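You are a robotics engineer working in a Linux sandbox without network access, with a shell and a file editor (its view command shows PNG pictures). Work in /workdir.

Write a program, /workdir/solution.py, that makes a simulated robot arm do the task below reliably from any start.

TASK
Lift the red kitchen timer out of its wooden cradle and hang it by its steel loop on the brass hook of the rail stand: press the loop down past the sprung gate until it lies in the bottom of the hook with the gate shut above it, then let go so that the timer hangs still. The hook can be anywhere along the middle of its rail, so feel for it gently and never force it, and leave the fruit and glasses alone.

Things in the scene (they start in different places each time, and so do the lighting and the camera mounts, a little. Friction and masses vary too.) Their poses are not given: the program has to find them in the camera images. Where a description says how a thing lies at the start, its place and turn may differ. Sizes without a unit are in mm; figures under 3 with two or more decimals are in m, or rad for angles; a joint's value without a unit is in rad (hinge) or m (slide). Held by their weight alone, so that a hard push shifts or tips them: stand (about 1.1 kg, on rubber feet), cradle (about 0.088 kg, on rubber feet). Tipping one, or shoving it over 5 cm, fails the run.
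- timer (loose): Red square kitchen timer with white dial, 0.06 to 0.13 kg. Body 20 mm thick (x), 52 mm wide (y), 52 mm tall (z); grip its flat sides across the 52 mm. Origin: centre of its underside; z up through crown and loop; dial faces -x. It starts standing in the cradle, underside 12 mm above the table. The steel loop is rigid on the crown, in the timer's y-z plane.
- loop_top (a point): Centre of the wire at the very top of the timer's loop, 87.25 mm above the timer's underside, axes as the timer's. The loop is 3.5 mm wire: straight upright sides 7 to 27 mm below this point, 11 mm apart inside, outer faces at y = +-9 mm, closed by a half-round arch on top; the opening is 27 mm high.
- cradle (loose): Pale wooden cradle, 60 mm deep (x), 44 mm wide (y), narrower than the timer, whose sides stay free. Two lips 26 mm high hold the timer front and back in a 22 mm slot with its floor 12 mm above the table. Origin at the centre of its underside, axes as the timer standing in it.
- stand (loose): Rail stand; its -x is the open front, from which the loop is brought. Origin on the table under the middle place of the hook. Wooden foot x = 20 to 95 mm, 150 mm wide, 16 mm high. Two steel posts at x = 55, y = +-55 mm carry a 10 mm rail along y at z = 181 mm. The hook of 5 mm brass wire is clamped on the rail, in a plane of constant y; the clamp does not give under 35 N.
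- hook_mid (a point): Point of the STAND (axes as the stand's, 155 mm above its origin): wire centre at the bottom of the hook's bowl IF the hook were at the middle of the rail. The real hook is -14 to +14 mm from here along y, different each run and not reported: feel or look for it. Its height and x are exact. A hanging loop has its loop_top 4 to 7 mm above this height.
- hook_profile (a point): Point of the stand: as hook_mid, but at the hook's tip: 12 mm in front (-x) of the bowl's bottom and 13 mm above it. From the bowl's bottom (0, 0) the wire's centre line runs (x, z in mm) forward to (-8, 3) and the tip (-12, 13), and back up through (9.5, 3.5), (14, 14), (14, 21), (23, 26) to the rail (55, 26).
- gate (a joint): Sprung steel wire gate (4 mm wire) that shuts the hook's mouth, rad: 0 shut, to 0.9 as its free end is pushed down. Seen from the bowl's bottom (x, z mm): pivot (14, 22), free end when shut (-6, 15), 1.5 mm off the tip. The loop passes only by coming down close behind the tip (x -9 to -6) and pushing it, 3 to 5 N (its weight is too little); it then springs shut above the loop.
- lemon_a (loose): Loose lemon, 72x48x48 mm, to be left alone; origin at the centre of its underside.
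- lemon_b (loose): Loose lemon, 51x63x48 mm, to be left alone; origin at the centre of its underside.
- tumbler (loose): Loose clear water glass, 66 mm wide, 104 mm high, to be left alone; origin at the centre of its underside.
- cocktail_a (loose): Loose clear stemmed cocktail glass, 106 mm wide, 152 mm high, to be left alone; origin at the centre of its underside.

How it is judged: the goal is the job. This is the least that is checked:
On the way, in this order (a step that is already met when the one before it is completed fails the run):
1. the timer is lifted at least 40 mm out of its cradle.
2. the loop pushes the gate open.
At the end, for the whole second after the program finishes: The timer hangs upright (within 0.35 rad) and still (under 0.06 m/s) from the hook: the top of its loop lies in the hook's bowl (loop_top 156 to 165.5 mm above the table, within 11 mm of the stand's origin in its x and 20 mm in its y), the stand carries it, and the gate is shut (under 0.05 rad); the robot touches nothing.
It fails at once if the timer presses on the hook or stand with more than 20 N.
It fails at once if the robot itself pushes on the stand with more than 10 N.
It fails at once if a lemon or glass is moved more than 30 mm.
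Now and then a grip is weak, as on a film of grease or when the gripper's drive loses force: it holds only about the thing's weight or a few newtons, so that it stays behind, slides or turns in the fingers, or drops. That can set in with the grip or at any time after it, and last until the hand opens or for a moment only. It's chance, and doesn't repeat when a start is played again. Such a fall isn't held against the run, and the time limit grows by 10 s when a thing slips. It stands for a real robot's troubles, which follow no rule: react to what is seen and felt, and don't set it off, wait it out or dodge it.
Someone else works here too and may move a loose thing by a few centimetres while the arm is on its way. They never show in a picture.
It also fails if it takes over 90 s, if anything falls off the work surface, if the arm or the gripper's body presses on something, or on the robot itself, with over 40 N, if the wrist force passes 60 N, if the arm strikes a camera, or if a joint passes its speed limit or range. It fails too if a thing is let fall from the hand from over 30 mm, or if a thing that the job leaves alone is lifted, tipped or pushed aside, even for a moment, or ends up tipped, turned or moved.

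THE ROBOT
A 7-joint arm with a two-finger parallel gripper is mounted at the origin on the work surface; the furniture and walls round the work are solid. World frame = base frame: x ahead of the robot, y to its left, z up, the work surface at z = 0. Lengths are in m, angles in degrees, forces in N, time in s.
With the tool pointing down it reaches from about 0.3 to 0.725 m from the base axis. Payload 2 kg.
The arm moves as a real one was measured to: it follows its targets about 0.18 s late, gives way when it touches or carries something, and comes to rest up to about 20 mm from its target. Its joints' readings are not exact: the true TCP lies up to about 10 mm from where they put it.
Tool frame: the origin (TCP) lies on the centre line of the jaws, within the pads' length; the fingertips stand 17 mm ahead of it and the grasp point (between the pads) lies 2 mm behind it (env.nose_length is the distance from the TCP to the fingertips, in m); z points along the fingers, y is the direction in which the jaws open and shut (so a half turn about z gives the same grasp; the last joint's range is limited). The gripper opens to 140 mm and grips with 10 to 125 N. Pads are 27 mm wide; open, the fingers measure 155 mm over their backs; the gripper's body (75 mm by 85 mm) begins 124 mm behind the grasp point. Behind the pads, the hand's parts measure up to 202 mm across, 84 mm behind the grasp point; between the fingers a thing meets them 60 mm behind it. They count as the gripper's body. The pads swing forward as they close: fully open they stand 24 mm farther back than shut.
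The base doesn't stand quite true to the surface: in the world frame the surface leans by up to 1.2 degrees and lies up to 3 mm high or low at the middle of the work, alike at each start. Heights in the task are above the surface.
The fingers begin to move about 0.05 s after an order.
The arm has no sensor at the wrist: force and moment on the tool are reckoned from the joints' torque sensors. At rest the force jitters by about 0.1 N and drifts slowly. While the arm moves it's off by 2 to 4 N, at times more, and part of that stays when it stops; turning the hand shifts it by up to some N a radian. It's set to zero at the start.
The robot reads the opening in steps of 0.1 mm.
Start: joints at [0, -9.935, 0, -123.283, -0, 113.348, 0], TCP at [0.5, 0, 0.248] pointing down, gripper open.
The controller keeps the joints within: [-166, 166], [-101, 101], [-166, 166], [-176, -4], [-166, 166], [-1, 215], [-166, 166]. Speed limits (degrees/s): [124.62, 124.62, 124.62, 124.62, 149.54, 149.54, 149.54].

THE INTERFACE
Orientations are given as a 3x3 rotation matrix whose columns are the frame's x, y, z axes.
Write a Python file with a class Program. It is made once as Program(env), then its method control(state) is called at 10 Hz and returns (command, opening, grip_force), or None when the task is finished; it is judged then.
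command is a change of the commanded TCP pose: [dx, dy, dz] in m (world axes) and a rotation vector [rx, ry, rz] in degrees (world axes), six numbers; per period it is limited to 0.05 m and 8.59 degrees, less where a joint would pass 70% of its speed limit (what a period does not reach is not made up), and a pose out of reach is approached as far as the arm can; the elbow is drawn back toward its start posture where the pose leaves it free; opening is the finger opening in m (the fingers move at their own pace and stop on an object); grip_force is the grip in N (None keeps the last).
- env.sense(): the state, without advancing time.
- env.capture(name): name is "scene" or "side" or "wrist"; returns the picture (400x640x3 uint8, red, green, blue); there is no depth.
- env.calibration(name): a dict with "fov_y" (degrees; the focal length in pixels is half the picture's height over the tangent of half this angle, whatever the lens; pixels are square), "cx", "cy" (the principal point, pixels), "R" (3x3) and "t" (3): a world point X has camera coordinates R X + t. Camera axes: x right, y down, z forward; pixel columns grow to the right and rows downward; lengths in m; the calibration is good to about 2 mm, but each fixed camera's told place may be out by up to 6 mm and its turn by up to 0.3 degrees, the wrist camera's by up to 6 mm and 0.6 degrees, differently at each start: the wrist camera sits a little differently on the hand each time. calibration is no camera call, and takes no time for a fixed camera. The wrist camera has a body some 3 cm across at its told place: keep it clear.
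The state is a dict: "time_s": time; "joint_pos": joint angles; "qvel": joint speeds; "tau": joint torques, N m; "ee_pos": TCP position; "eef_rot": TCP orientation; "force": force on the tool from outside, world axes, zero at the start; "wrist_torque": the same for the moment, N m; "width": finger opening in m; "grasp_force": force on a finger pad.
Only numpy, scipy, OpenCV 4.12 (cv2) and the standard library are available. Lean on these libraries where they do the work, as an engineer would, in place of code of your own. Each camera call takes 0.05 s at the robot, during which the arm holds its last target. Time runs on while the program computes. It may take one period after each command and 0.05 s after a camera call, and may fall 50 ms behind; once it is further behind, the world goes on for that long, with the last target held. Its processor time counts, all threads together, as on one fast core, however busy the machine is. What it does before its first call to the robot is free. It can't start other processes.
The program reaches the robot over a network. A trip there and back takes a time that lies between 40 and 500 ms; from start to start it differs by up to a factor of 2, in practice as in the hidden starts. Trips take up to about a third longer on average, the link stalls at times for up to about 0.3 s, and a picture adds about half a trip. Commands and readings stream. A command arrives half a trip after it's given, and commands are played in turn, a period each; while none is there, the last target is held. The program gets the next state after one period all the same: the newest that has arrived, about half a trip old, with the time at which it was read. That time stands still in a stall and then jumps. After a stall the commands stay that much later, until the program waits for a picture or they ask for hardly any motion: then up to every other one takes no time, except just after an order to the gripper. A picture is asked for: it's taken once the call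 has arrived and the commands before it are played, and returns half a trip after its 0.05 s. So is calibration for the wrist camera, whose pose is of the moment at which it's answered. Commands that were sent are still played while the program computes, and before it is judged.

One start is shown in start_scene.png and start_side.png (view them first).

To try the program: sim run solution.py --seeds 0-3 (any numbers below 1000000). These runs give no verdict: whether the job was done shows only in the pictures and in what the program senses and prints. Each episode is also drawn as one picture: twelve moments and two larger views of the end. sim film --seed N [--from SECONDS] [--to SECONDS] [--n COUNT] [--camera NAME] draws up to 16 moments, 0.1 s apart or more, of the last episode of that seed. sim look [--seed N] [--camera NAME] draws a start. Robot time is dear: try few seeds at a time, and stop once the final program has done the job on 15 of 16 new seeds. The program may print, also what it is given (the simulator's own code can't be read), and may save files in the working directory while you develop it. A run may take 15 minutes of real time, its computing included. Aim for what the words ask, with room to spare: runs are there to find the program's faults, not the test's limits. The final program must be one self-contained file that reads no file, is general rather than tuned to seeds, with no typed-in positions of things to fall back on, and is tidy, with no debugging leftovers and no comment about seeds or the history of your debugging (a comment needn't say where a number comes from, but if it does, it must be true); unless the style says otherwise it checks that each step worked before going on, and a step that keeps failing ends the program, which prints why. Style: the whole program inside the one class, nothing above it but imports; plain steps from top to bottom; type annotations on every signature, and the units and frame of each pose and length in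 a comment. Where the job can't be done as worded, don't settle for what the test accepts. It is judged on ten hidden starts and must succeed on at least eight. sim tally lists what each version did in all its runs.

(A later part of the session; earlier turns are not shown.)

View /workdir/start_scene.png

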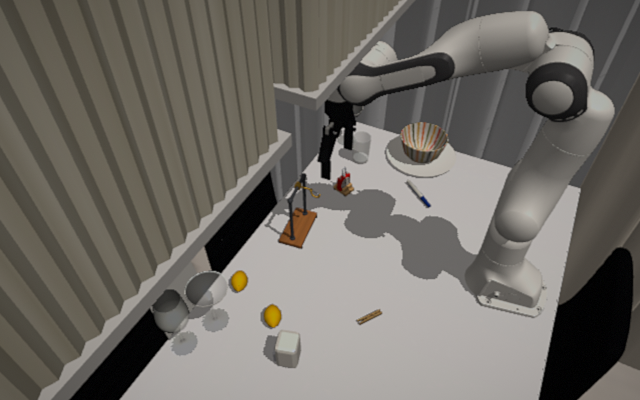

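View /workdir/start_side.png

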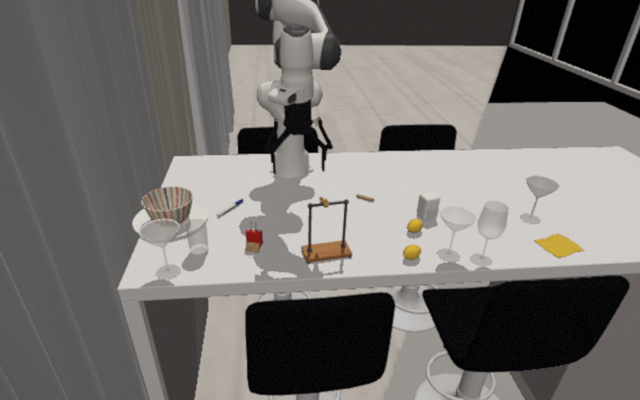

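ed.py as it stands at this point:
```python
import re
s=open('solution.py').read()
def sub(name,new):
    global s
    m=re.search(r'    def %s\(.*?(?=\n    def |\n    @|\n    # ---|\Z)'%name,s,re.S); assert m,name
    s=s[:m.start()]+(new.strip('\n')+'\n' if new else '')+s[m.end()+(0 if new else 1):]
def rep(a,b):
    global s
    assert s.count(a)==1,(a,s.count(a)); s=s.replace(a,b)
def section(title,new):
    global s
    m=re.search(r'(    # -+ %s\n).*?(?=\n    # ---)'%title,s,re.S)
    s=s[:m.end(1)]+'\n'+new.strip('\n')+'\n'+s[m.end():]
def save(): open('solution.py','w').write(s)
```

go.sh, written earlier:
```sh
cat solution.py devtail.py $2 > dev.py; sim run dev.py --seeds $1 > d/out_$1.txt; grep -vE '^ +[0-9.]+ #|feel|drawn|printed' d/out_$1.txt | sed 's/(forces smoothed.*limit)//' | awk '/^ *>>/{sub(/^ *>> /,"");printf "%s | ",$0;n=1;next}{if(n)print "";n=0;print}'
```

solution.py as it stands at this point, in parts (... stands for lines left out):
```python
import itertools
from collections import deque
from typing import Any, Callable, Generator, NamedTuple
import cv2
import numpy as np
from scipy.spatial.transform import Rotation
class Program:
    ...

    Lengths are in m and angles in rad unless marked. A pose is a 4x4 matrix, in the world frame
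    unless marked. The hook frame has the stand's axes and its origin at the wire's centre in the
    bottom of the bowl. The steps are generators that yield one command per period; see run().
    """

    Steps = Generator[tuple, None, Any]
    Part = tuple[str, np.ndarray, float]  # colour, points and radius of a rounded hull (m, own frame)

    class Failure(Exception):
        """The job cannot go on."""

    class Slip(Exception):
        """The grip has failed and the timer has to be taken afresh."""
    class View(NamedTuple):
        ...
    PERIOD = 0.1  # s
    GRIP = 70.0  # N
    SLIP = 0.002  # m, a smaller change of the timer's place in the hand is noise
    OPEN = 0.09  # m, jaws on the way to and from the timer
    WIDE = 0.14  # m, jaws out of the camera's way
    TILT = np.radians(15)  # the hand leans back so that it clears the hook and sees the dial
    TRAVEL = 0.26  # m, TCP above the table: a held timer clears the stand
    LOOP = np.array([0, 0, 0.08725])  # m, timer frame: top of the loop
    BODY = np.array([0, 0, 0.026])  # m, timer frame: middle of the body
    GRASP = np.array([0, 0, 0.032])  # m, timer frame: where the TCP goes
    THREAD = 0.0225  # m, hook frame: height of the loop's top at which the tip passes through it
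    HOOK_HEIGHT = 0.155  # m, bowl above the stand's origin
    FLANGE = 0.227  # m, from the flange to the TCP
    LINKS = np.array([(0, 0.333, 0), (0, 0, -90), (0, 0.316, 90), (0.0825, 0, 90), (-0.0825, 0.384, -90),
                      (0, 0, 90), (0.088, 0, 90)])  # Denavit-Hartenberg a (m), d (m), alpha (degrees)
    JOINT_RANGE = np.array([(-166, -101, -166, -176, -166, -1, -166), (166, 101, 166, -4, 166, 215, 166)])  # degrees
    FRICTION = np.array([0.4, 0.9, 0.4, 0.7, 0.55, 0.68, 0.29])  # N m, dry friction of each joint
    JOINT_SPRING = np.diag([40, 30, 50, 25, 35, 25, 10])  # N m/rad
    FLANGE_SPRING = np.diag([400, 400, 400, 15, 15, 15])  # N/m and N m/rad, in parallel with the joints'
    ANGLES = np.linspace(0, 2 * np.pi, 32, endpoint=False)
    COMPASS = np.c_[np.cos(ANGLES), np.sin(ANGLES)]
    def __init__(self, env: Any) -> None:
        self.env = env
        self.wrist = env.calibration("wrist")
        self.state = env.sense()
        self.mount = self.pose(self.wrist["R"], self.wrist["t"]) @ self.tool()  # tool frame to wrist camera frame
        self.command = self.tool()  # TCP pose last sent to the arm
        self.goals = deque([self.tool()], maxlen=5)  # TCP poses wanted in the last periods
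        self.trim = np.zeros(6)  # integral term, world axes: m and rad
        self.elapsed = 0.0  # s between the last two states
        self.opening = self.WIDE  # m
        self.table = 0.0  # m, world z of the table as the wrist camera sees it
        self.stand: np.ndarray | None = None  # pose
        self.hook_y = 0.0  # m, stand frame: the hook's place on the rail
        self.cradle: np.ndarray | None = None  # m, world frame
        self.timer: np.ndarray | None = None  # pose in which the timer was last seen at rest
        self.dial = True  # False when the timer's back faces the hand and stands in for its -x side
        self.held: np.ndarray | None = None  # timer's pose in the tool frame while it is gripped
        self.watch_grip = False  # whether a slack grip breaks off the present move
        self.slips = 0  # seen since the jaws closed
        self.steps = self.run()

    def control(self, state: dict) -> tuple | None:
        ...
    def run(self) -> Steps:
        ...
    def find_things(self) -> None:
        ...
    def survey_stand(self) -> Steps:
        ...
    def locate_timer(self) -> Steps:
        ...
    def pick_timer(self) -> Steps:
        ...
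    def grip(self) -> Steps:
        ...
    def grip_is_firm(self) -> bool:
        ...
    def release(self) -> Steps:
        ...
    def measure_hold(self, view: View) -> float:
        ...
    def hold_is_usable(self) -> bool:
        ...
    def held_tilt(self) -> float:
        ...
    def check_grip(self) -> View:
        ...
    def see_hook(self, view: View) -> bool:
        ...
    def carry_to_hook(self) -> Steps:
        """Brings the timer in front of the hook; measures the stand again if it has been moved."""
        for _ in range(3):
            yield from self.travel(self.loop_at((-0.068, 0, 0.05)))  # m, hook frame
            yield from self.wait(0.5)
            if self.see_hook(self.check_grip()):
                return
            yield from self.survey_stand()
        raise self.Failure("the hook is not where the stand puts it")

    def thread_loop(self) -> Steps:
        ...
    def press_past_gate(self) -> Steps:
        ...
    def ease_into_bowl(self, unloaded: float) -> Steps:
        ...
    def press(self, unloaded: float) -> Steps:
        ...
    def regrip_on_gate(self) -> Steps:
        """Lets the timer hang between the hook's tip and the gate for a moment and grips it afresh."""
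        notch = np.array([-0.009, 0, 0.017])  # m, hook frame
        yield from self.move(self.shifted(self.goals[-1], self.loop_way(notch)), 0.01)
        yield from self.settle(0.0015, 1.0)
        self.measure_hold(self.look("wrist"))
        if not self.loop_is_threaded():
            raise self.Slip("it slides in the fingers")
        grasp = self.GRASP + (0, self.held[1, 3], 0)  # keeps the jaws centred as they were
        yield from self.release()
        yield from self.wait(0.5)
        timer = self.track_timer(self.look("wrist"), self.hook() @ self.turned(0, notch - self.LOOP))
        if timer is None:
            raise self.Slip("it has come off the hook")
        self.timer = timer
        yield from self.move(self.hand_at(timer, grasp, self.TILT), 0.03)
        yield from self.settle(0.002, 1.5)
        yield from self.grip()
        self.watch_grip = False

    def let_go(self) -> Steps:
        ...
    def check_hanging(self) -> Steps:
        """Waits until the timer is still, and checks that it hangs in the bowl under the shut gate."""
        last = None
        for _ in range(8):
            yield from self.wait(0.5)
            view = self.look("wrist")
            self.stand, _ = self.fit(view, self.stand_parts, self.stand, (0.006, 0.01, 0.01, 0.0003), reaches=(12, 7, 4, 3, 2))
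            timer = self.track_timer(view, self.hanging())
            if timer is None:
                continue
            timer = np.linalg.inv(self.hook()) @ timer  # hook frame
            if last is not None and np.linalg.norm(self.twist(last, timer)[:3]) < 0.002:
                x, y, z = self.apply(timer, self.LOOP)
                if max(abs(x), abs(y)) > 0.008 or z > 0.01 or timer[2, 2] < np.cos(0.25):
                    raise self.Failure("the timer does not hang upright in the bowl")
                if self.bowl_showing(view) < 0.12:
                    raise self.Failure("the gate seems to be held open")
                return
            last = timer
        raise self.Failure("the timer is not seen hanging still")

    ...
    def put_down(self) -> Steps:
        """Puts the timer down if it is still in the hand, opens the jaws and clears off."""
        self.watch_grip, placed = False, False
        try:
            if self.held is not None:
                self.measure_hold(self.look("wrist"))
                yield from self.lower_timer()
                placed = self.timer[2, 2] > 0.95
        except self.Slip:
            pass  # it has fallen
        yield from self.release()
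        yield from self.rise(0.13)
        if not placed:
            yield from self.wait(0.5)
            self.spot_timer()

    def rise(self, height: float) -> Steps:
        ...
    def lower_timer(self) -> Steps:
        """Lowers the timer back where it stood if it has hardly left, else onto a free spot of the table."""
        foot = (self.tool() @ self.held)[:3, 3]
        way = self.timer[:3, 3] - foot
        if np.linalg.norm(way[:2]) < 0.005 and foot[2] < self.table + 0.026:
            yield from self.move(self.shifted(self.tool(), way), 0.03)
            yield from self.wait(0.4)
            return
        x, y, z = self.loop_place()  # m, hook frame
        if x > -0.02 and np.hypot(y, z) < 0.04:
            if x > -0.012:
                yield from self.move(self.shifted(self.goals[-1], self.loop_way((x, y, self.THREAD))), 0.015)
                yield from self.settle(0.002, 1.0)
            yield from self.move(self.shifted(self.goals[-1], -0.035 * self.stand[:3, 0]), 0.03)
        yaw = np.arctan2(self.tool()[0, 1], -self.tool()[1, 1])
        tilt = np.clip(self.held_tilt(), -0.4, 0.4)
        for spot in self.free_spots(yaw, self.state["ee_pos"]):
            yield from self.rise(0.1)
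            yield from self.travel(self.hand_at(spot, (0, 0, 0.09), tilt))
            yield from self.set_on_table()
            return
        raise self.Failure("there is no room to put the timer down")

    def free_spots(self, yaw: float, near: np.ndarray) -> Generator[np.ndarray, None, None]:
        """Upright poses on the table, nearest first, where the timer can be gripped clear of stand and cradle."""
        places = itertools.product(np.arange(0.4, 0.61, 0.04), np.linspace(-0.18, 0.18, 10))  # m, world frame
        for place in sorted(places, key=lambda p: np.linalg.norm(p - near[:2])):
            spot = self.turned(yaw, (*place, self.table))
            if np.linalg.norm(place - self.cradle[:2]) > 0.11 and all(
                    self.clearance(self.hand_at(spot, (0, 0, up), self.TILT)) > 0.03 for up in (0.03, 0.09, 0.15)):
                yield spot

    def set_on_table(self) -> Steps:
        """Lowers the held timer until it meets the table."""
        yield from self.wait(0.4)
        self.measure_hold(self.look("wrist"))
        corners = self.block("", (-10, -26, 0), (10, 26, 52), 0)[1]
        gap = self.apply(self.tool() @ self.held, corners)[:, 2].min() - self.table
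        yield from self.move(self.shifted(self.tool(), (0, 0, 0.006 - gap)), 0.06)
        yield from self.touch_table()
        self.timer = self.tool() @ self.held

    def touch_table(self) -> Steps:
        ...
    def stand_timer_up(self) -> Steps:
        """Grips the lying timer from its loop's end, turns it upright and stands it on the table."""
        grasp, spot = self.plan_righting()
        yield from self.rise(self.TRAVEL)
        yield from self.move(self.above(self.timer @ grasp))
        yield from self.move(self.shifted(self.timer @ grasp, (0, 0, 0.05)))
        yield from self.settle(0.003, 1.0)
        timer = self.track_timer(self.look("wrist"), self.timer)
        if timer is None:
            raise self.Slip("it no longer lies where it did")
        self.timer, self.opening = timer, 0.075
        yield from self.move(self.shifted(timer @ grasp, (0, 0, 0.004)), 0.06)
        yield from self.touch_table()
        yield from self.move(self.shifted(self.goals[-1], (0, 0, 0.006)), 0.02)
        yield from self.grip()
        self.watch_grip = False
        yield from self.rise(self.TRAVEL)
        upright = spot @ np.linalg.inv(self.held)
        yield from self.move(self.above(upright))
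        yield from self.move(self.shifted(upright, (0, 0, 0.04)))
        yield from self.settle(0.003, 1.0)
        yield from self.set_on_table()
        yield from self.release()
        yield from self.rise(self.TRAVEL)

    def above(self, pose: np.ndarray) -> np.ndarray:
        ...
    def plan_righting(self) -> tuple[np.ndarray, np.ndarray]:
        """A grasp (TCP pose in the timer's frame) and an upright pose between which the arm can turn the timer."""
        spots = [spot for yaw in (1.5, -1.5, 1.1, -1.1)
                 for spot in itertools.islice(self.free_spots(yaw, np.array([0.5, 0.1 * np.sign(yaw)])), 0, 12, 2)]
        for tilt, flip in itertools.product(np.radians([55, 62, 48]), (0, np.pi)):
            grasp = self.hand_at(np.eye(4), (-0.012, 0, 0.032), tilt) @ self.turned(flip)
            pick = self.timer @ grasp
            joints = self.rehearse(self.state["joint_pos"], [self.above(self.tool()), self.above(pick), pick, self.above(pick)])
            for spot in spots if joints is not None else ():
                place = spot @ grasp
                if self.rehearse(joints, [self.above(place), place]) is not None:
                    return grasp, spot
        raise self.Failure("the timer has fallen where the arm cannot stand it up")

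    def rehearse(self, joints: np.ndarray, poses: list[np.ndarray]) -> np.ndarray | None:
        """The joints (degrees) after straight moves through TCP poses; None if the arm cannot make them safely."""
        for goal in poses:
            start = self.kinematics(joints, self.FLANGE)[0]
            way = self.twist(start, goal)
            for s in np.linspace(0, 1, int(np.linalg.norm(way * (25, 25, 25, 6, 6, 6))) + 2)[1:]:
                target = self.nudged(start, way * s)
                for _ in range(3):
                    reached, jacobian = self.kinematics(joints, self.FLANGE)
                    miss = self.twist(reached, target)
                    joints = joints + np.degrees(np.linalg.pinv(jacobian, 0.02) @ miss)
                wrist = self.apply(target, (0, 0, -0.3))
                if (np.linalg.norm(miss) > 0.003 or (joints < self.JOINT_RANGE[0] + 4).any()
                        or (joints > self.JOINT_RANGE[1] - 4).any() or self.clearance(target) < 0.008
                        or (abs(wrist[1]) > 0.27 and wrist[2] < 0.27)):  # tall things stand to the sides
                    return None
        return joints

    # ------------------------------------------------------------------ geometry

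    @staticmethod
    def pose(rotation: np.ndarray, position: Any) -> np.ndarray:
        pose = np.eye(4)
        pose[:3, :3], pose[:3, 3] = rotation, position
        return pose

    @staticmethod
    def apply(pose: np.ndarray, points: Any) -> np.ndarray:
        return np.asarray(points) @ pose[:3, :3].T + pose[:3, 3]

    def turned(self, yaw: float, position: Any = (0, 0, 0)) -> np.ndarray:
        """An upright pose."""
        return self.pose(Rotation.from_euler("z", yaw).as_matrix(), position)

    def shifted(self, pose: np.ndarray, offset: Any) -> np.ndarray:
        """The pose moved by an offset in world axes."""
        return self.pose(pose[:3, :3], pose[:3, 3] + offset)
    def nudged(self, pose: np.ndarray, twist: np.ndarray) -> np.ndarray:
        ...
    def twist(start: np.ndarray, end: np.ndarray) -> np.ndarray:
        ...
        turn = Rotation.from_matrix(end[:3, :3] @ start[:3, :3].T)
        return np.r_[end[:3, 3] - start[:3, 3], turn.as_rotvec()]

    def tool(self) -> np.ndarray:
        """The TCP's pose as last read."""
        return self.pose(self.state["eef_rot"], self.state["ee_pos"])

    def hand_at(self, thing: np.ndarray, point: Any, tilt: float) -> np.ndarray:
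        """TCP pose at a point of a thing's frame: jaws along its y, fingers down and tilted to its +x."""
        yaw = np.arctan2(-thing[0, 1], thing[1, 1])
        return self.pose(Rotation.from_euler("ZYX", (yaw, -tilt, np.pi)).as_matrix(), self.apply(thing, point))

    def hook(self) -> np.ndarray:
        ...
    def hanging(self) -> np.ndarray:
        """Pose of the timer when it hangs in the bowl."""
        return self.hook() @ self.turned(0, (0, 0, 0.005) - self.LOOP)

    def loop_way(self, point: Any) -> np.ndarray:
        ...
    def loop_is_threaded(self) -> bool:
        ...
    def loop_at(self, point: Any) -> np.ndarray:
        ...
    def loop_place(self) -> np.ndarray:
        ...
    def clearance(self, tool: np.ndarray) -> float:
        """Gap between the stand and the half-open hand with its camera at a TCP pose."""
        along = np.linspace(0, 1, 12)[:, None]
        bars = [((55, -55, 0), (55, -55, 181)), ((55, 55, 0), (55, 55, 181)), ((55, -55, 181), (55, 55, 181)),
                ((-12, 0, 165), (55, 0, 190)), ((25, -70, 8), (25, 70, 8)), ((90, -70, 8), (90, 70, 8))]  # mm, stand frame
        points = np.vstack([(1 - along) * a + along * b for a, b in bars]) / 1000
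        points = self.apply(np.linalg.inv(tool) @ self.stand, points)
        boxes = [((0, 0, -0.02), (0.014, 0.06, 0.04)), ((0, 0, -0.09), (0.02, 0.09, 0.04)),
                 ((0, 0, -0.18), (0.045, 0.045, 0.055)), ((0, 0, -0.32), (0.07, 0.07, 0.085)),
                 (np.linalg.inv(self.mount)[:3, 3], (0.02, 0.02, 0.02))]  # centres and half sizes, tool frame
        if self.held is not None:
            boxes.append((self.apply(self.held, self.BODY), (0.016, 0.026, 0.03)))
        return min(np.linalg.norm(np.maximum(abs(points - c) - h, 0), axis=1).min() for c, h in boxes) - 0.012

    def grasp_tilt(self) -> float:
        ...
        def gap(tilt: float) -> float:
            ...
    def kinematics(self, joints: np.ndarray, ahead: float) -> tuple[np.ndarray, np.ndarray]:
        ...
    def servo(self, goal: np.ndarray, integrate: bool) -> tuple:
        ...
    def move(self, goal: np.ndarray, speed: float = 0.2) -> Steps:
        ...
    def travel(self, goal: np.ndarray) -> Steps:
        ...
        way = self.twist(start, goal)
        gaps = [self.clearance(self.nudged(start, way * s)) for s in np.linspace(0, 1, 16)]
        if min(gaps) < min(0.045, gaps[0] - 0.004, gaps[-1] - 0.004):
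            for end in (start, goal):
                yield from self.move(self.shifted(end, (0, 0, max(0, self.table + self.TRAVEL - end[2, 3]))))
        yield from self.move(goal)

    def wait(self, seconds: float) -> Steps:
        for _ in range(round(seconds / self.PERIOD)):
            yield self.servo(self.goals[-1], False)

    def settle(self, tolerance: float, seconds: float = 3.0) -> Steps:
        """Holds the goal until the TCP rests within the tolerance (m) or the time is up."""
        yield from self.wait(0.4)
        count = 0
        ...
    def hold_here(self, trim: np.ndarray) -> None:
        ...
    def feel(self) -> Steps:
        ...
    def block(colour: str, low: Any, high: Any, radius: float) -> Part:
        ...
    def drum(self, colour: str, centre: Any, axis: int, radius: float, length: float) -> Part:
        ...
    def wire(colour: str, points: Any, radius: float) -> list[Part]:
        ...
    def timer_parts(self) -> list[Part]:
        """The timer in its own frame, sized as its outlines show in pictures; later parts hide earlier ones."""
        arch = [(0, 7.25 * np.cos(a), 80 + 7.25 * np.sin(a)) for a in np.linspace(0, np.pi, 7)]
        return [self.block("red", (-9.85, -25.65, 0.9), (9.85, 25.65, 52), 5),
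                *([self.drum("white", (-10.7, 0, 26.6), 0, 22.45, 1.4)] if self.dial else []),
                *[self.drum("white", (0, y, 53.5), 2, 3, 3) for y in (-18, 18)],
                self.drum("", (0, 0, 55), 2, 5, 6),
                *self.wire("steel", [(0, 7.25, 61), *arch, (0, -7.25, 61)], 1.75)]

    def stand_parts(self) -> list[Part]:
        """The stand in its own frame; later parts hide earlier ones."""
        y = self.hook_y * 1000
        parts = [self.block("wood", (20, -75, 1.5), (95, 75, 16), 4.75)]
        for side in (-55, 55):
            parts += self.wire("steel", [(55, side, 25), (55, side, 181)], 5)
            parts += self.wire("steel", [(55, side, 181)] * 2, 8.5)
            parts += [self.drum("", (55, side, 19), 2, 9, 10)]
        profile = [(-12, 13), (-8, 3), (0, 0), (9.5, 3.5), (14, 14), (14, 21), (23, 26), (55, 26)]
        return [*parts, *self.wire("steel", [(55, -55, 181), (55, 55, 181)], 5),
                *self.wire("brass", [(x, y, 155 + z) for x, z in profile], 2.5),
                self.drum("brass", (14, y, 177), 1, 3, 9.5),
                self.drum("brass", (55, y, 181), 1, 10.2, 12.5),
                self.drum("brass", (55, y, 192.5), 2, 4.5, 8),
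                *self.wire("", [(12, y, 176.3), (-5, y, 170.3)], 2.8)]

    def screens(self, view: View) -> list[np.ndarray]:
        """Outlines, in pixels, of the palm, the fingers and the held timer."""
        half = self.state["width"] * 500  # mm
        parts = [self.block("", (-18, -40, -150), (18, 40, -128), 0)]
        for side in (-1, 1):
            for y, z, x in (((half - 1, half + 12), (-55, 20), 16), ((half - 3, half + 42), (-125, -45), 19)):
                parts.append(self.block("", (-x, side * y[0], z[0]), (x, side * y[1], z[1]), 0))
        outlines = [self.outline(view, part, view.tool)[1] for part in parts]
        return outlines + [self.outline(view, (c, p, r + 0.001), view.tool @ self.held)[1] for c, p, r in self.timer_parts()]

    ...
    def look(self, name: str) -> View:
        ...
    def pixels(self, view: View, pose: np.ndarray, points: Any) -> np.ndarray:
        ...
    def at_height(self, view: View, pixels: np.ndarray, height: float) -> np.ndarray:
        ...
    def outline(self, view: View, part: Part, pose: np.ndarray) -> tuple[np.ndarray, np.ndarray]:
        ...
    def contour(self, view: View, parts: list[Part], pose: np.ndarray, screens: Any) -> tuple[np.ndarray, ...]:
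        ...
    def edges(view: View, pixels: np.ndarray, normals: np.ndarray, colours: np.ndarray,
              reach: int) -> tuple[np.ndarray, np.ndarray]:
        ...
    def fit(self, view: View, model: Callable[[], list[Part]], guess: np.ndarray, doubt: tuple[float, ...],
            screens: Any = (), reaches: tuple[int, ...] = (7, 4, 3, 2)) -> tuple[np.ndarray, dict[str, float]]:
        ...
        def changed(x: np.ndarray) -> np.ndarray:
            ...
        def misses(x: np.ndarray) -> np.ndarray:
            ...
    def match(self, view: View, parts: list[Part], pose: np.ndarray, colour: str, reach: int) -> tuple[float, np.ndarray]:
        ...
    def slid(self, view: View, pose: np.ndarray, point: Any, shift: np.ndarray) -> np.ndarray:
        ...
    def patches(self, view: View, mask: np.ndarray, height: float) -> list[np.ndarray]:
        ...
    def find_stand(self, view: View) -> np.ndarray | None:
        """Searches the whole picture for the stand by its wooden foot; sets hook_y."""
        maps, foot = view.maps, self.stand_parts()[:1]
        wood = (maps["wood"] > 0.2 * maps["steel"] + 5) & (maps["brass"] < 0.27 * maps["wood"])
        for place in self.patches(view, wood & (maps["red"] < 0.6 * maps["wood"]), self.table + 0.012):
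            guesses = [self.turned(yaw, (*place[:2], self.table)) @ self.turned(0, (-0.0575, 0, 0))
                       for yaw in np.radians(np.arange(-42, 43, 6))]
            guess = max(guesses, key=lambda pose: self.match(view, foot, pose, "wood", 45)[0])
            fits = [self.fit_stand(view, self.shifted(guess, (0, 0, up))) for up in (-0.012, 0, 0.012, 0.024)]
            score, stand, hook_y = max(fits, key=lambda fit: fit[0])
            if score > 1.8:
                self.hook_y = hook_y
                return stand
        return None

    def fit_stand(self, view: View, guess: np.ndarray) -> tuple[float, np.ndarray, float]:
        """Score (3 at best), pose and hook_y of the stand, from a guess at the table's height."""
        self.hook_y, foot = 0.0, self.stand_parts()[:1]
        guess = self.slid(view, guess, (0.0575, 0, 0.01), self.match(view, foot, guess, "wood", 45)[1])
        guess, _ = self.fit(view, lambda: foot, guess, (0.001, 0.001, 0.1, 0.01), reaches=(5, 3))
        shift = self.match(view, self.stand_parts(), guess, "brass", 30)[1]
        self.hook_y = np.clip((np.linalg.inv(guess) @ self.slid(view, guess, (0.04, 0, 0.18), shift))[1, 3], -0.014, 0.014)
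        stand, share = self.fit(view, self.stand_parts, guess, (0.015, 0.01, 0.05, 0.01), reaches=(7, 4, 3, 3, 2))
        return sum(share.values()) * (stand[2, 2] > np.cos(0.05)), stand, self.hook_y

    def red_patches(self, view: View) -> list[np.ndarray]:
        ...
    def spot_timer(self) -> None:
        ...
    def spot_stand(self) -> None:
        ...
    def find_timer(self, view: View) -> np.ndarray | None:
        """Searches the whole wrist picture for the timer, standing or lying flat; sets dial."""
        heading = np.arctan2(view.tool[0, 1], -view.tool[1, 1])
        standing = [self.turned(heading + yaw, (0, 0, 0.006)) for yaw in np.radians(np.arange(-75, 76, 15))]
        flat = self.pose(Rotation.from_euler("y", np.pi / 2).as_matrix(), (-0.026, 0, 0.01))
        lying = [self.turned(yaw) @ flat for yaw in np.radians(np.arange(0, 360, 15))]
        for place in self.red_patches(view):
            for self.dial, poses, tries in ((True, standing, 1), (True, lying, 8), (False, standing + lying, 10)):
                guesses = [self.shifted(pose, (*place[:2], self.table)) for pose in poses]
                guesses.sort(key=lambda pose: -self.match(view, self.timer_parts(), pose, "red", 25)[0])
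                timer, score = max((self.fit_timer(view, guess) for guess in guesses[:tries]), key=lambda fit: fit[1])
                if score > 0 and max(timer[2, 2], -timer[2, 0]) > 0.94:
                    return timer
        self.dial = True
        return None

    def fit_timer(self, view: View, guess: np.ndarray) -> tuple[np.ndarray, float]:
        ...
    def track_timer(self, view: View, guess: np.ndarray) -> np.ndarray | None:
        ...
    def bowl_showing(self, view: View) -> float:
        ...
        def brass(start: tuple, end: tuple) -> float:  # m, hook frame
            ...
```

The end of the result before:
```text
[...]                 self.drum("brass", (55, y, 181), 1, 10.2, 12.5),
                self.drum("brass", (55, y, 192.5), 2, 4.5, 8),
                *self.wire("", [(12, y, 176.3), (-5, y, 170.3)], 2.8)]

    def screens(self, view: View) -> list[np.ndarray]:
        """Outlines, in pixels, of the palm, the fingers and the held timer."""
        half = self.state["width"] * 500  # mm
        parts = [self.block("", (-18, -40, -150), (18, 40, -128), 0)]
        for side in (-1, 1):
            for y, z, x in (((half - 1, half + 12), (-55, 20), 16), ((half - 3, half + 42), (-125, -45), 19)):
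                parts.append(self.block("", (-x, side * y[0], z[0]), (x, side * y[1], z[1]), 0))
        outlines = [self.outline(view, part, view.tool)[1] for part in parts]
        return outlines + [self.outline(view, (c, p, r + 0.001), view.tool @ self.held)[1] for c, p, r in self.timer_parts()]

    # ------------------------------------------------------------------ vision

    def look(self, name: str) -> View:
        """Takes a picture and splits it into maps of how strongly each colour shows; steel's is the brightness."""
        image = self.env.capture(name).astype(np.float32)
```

```bash
cd /workdir; python3 - <<'E'
from ed import *
def note(line,c): rep(line+'\n',line+'  # '+c+'\n')
rep("# keeps the jaws centred as they were","# m, timer frame; keeps the jaws centred as they were")
rep("            self.stand, _ = self.fit(view, self.stand_parts, self.stand, (0.006, 0.01, 0.01, 0.0003), reaches=(12, 7, 4, 3, 2))","            self.stand, _ = self.fit(view, self.stand_parts, self.stand, (0.006, 0.01, 0.01, 0.0003),\n                                     reaches=(12, 7, 4, 3, 2))")
note("x, y, z = self.apply(timer, self.LOOP)","m, hook frame")
note("yield from self.rise(0.13)","m above the table")
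note("foot = (self.tool() @ self.held)[:3, 3]","m, world frame")
note("if x > -0.02 and np.hypot(y, z) < 0.04:","back off the hook first")
rep('''        yaw = np.arctan2(self.tool()[0, 1], -self.tool()[1, 1])
        tilt = np.clip(self.held_tilt(), -0.4, 0.4)
        for spot in self.free_spots(yaw, self.state["ee_pos"]):
            yield from self.rise(0.1)
            yield from self.travel(self.hand_at(spot, (0, 0, 0.09), tilt))
            yield from self.set_on_table()
            return
        raise self.Failure("there is no room to put the timer down")
''','''        spot = next(self.free_spots(self.heading(self.tool()), self.state["ee_pos"]), None)
        if spot is None:
            raise self.Failure("there is no room to put the timer down")
        yield from self.rise(0.1)  # m above the table
        yield from self.travel(self.hand_at(spot, (0, 0, 0.09), np.clip(self.held_tilt(), -0.4, 0.4)))  # m, spot's frame
        yield from self.set_on_table()
''')
rep("        heading = np.arctan2(view.tool[0, 1], -view.tool[1, 1])\n        standing = [self.turned(heading + yaw, (0, 0, 0.006)) for yaw in np.radians(np.arange(-75, 76, 15))]\n","        # poses relative to the point of the table under a red patch, world axes\n        standing = [self.turned(self.heading(view.tool) + yaw, (0, 0, 0.006)) for yaw in np.radians(range(-75, 76, 15))]\n")
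rep('''    def hand_at(''','''    @staticmethod
    def heading(tool: np.ndarray) -> float:
        """Yaw of an upright thing that fits the jaws at a TCP pose."""
        return np.arctan2(tool[0, 1], -tool[1, 1])

    def hand_at(''')
note("(10, 26, 52), 0)[1]","m, timer frame")
note(".min() - self.table","m, world z")
rep('''        """Grips the lying timer from its loop's end, turns it upright and stands it on the table."""''','''        """Grips the lying timer from its loop's end, turns it upright and stands it on the table (offsets: m, world z)."""''')
note("tilt) @ self.turned(flip)","m, timer frame")
rep('''            joints = self.rehearse(self.state["joint_pos"], [self.above(self.tool()), self.above(pick), pick, self.above(pick)])''','''            way = [self.above(self.tool()), self.above(pick), pick, self.above(pick)]
            joints = self.rehearse(self.state["joint_pos"], way)''')
note("wrist = self.apply(target, (0, 0, -0.3))","m, world frame")
note("self.turned(0, (0, 0, 0.005) - self.LOOP)","m, hook frame")
rep("# centres and half sizes, tool frame","# centres and half sizes: m, tool frame")
rep('''((90, -70, 8), (90, 70, 8))]  # mm, stand frame''','''((90, -70, 8), (90, 70, 8))]''')
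rep('''        bars = [''','''        # posts, rail, hook and foot: mm, stand frame\n        bars = [''')
note("for c, h in boxes) - 0.012","m, half a bar")
rep("The timer in its own frame, sized as its outlines show in pictures; later parts hide earlier ones.","The timer (mm, its own frame), sized as its outlines show in pictures; later parts hide earlier ones.")
rep("The stand in its own frame; later","The stand (mm, its own frame); later")
rep('''* 500  # mm''','''* 500  # mm, tool frame, as are the blocks''')
rep('''        return outlines + [self.outline(view, (c, p, r + 0.001), view.tool @ self.held)[1] for c, p, r in self.timer_parts()]''','''        timer = view.tool @ self.held
        return outlines + [self.outline(view, (c, p, r + 0.001), timer)[1] for c, p, r in self.timer_parts()]''')
rep('''        self.hook_y = np.clip((np.linalg.inv(guess) @ self.slid(view, guess, (0.04, 0, 0.18), shift))[1, 3], -0.014, 0.014)''','''        aside = np.linalg.inv(guess) @ self.slid(view, guess, (0.04, 0, 0.18), shift)  # m, stand frame: the clamp
        self.hook_y = np.clip(aside[1, 3], -0.014, 0.014)''')
note("self.turned(0, (-0.0575, 0, 0))","m, foot to origin")
rep('''            fits = [self.fit_stand(view, self.shifted(guess, (0, 0, up))) for up in (-0.012, 0, 0.012, 0.024)]''','''            heights = (-0.012, 0, 0.012, 0.024)  # m, world z: the table's height is not known exactly
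            fits = [self.fit_stand(view, self.shifted(guess, (0, 0, up))) for up in heights]''')
rep('''    def wait(self, seconds: float) -> Steps:
''','''    def wait(self, seconds: float) -> Steps:
        """Holds the present goal."""
''')
rep('''    def pose(rotation: np.ndarray, position: Any) -> np.ndarray:
''','''    def pose(rotation: np.ndarray, position: Any) -> np.ndarray:
        """A pose from a rotation matrix and a position."""
''')
rep('''    def apply(pose: np.ndarray, points: Any) -> np.ndarray:
''','''    def apply(pose: np.ndarray, points: Any) -> np.ndarray:
        """Points of a pose's own frame, in the frame in which the pose is given."""
''')
rep("# colour, points and radius of a rounded hull (m, own frame)","# a rounded hull: colour (\"\" only hides), points, radius (m, own frame)")
save()
E
awk 'length>125' solution.py; wc -l solution.py
cat > inj_move.py <<'E'
    def check_grip(s):
        if not hasattr(s, 'did'): s.did = 1; s.stand = s.stand @ s.turned(.08, (-.018, .012, 0))
        return super().check_grip()
E
sh go.sh 23-24 inj_move.py; sed -i 's/>= 13/>= 7/; s/== 13/== 7/; s/== 17/== 11/' inj_drop.py;  sh go.sh 25-27 inj_drop.py
```

```text
        return min(np.linalg.norm(np.maximum(abs(points - c) - h, 0), axis=1).min() for c, h in boxes) - 0.012  # m, half a bar
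971 solution.py
seed 23: ran (37.18 s, 0.81 s of it while the program computed)
  peaks : {'wrist_N': 6.93, 'joint_speed': 0.46}; upsets: ['stand was moved 27 mm at 1.4 s']
    KEY 3055
0.6 survey_stand | 3.8 locate_timer | 6.1 pick_timer | 10.4 grip | 14.3 carry_to_hook | 16.4 survey_stand | 21.0 thread_loop | 25.8 press_past_gate | 26.1 press | 29.9 ease_into_bowl | 
    << 31.3 ease_into_bowl True
31.3 let_go | 34.1 check_hanging | 
      FINAL gate 0.56 loop [-0.3 -0.6  3.7] tilt 0.3
    The timer hangs on the hook.
seed 24: ran (40.89 s, 0.88 s of it while the program computed)
  peaks : {'wrist_N': 5.58, 'joint_speed': 0.48}; upsets: ['stand was moved 35 mm at 1.5 s']
    KEY 5918
0.7 survey_stand | 3.9 locate_timer | 7.4 pick_timer | 11.3 grip | 15.3 carry_to_hook | 19.1 survey_stand | 23.9 thread_loop | 28.9 press_past_gate | 29.2 press | 33.1 ease_into_bowl | 
    << 35.0 ease_into_bowl True
35.0 let_go | 37.8 check_hanging | 
      FINAL gate 0.34 loop [1.  0.8 2.7] tilt 1.4
    The timer hangs on the hook.
2 run
seed 25: ran (46.17 s, 0.8 s of it while the program computed)
  peaks : {'wrist_N': 4.83, 'joint_speed': 0.44}
    KEY 2869
0.7 survey_stand | 3.4 locate_timer | 6.1 pick_timer | 10.4 grip | 14.1 carry_to_hook | 
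    Taking the timer afresh: the grip has gone slack
15.2 put_down | 16.6 rise | 17.6 locate_timer | 19.2 pick_timer | 22.5 grip | 26.4 carry_to_hook | 28.3 thread_loop | 33.5 press_past_gate | 33.8 press | 38.2 ease_into_bowl | 
    << 40.3 ease_into_bowl True
40.3 let_go | 43.1 check_hanging | 
      FINAL gate 0.36 loop [-0.7 -0.   4.5] tilt 0.5
    The timer hangs on the hook.
seed 26: ran (75.1 s, 1.08 s of it while the program computed)
  peaks : {'wrist_N': 8.01, 'joint_speed': 0.44}
    KEY 5934
0.6 survey_stand | 3.5 locate_timer | 7.1 pick_timer | 10.9 grip | 14.5 carry_to_hook | 
    Taking the timer afresh: the grip has gone slack
15.6 put_down | 17.0 rise | 17.9 locate_timer | 19.4 stand_timer_up | 19.4 free_spots | 19.4 free_spots | 19.4 free_spots | 19.4 free_spots | 19.4 rise | 26.1 touch_table | 28.8 grip | 30.3 rise | 37.6 set_on_table | 38.9 touch_table | 41.4 rise | 43.3 locate_timer | 45.2 pick_timer | 49.7 grip | 53.6 carry_to_hook | 58.7 thread_loop | 63.7 press_past_gate | 64.0 press | 67.7 ease_into_bowl | 
    << 69.2 ease_into_bowl True
69.2 let_go | 72.0 check_hanging | 
      FINAL gate 0.41 loop [ 0.5 -0.2  3.6] tilt 0.5
    The timer hangs on the hook.
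seed 27: ran (28.63 s, 2.52 s of it while the program computed)
  peaks : {'wrist_N': 5.3, 'joint_speed': 0.47}; upsets: ['stand was moved 32 mm at 1.1 s']
    KEY 6103
0.5 survey_stand | 3.1 locate_timer | 6.6 pick_timer | 10.7 grip | 18.3 carry_to_hook | 
    Taking the timer afresh: the grip has gone slack
19.4 put_down | 20.7 rise | 21.6 locate_timer | 
    Stopped: the timer is not to be found standing or lying flat
3 run
```

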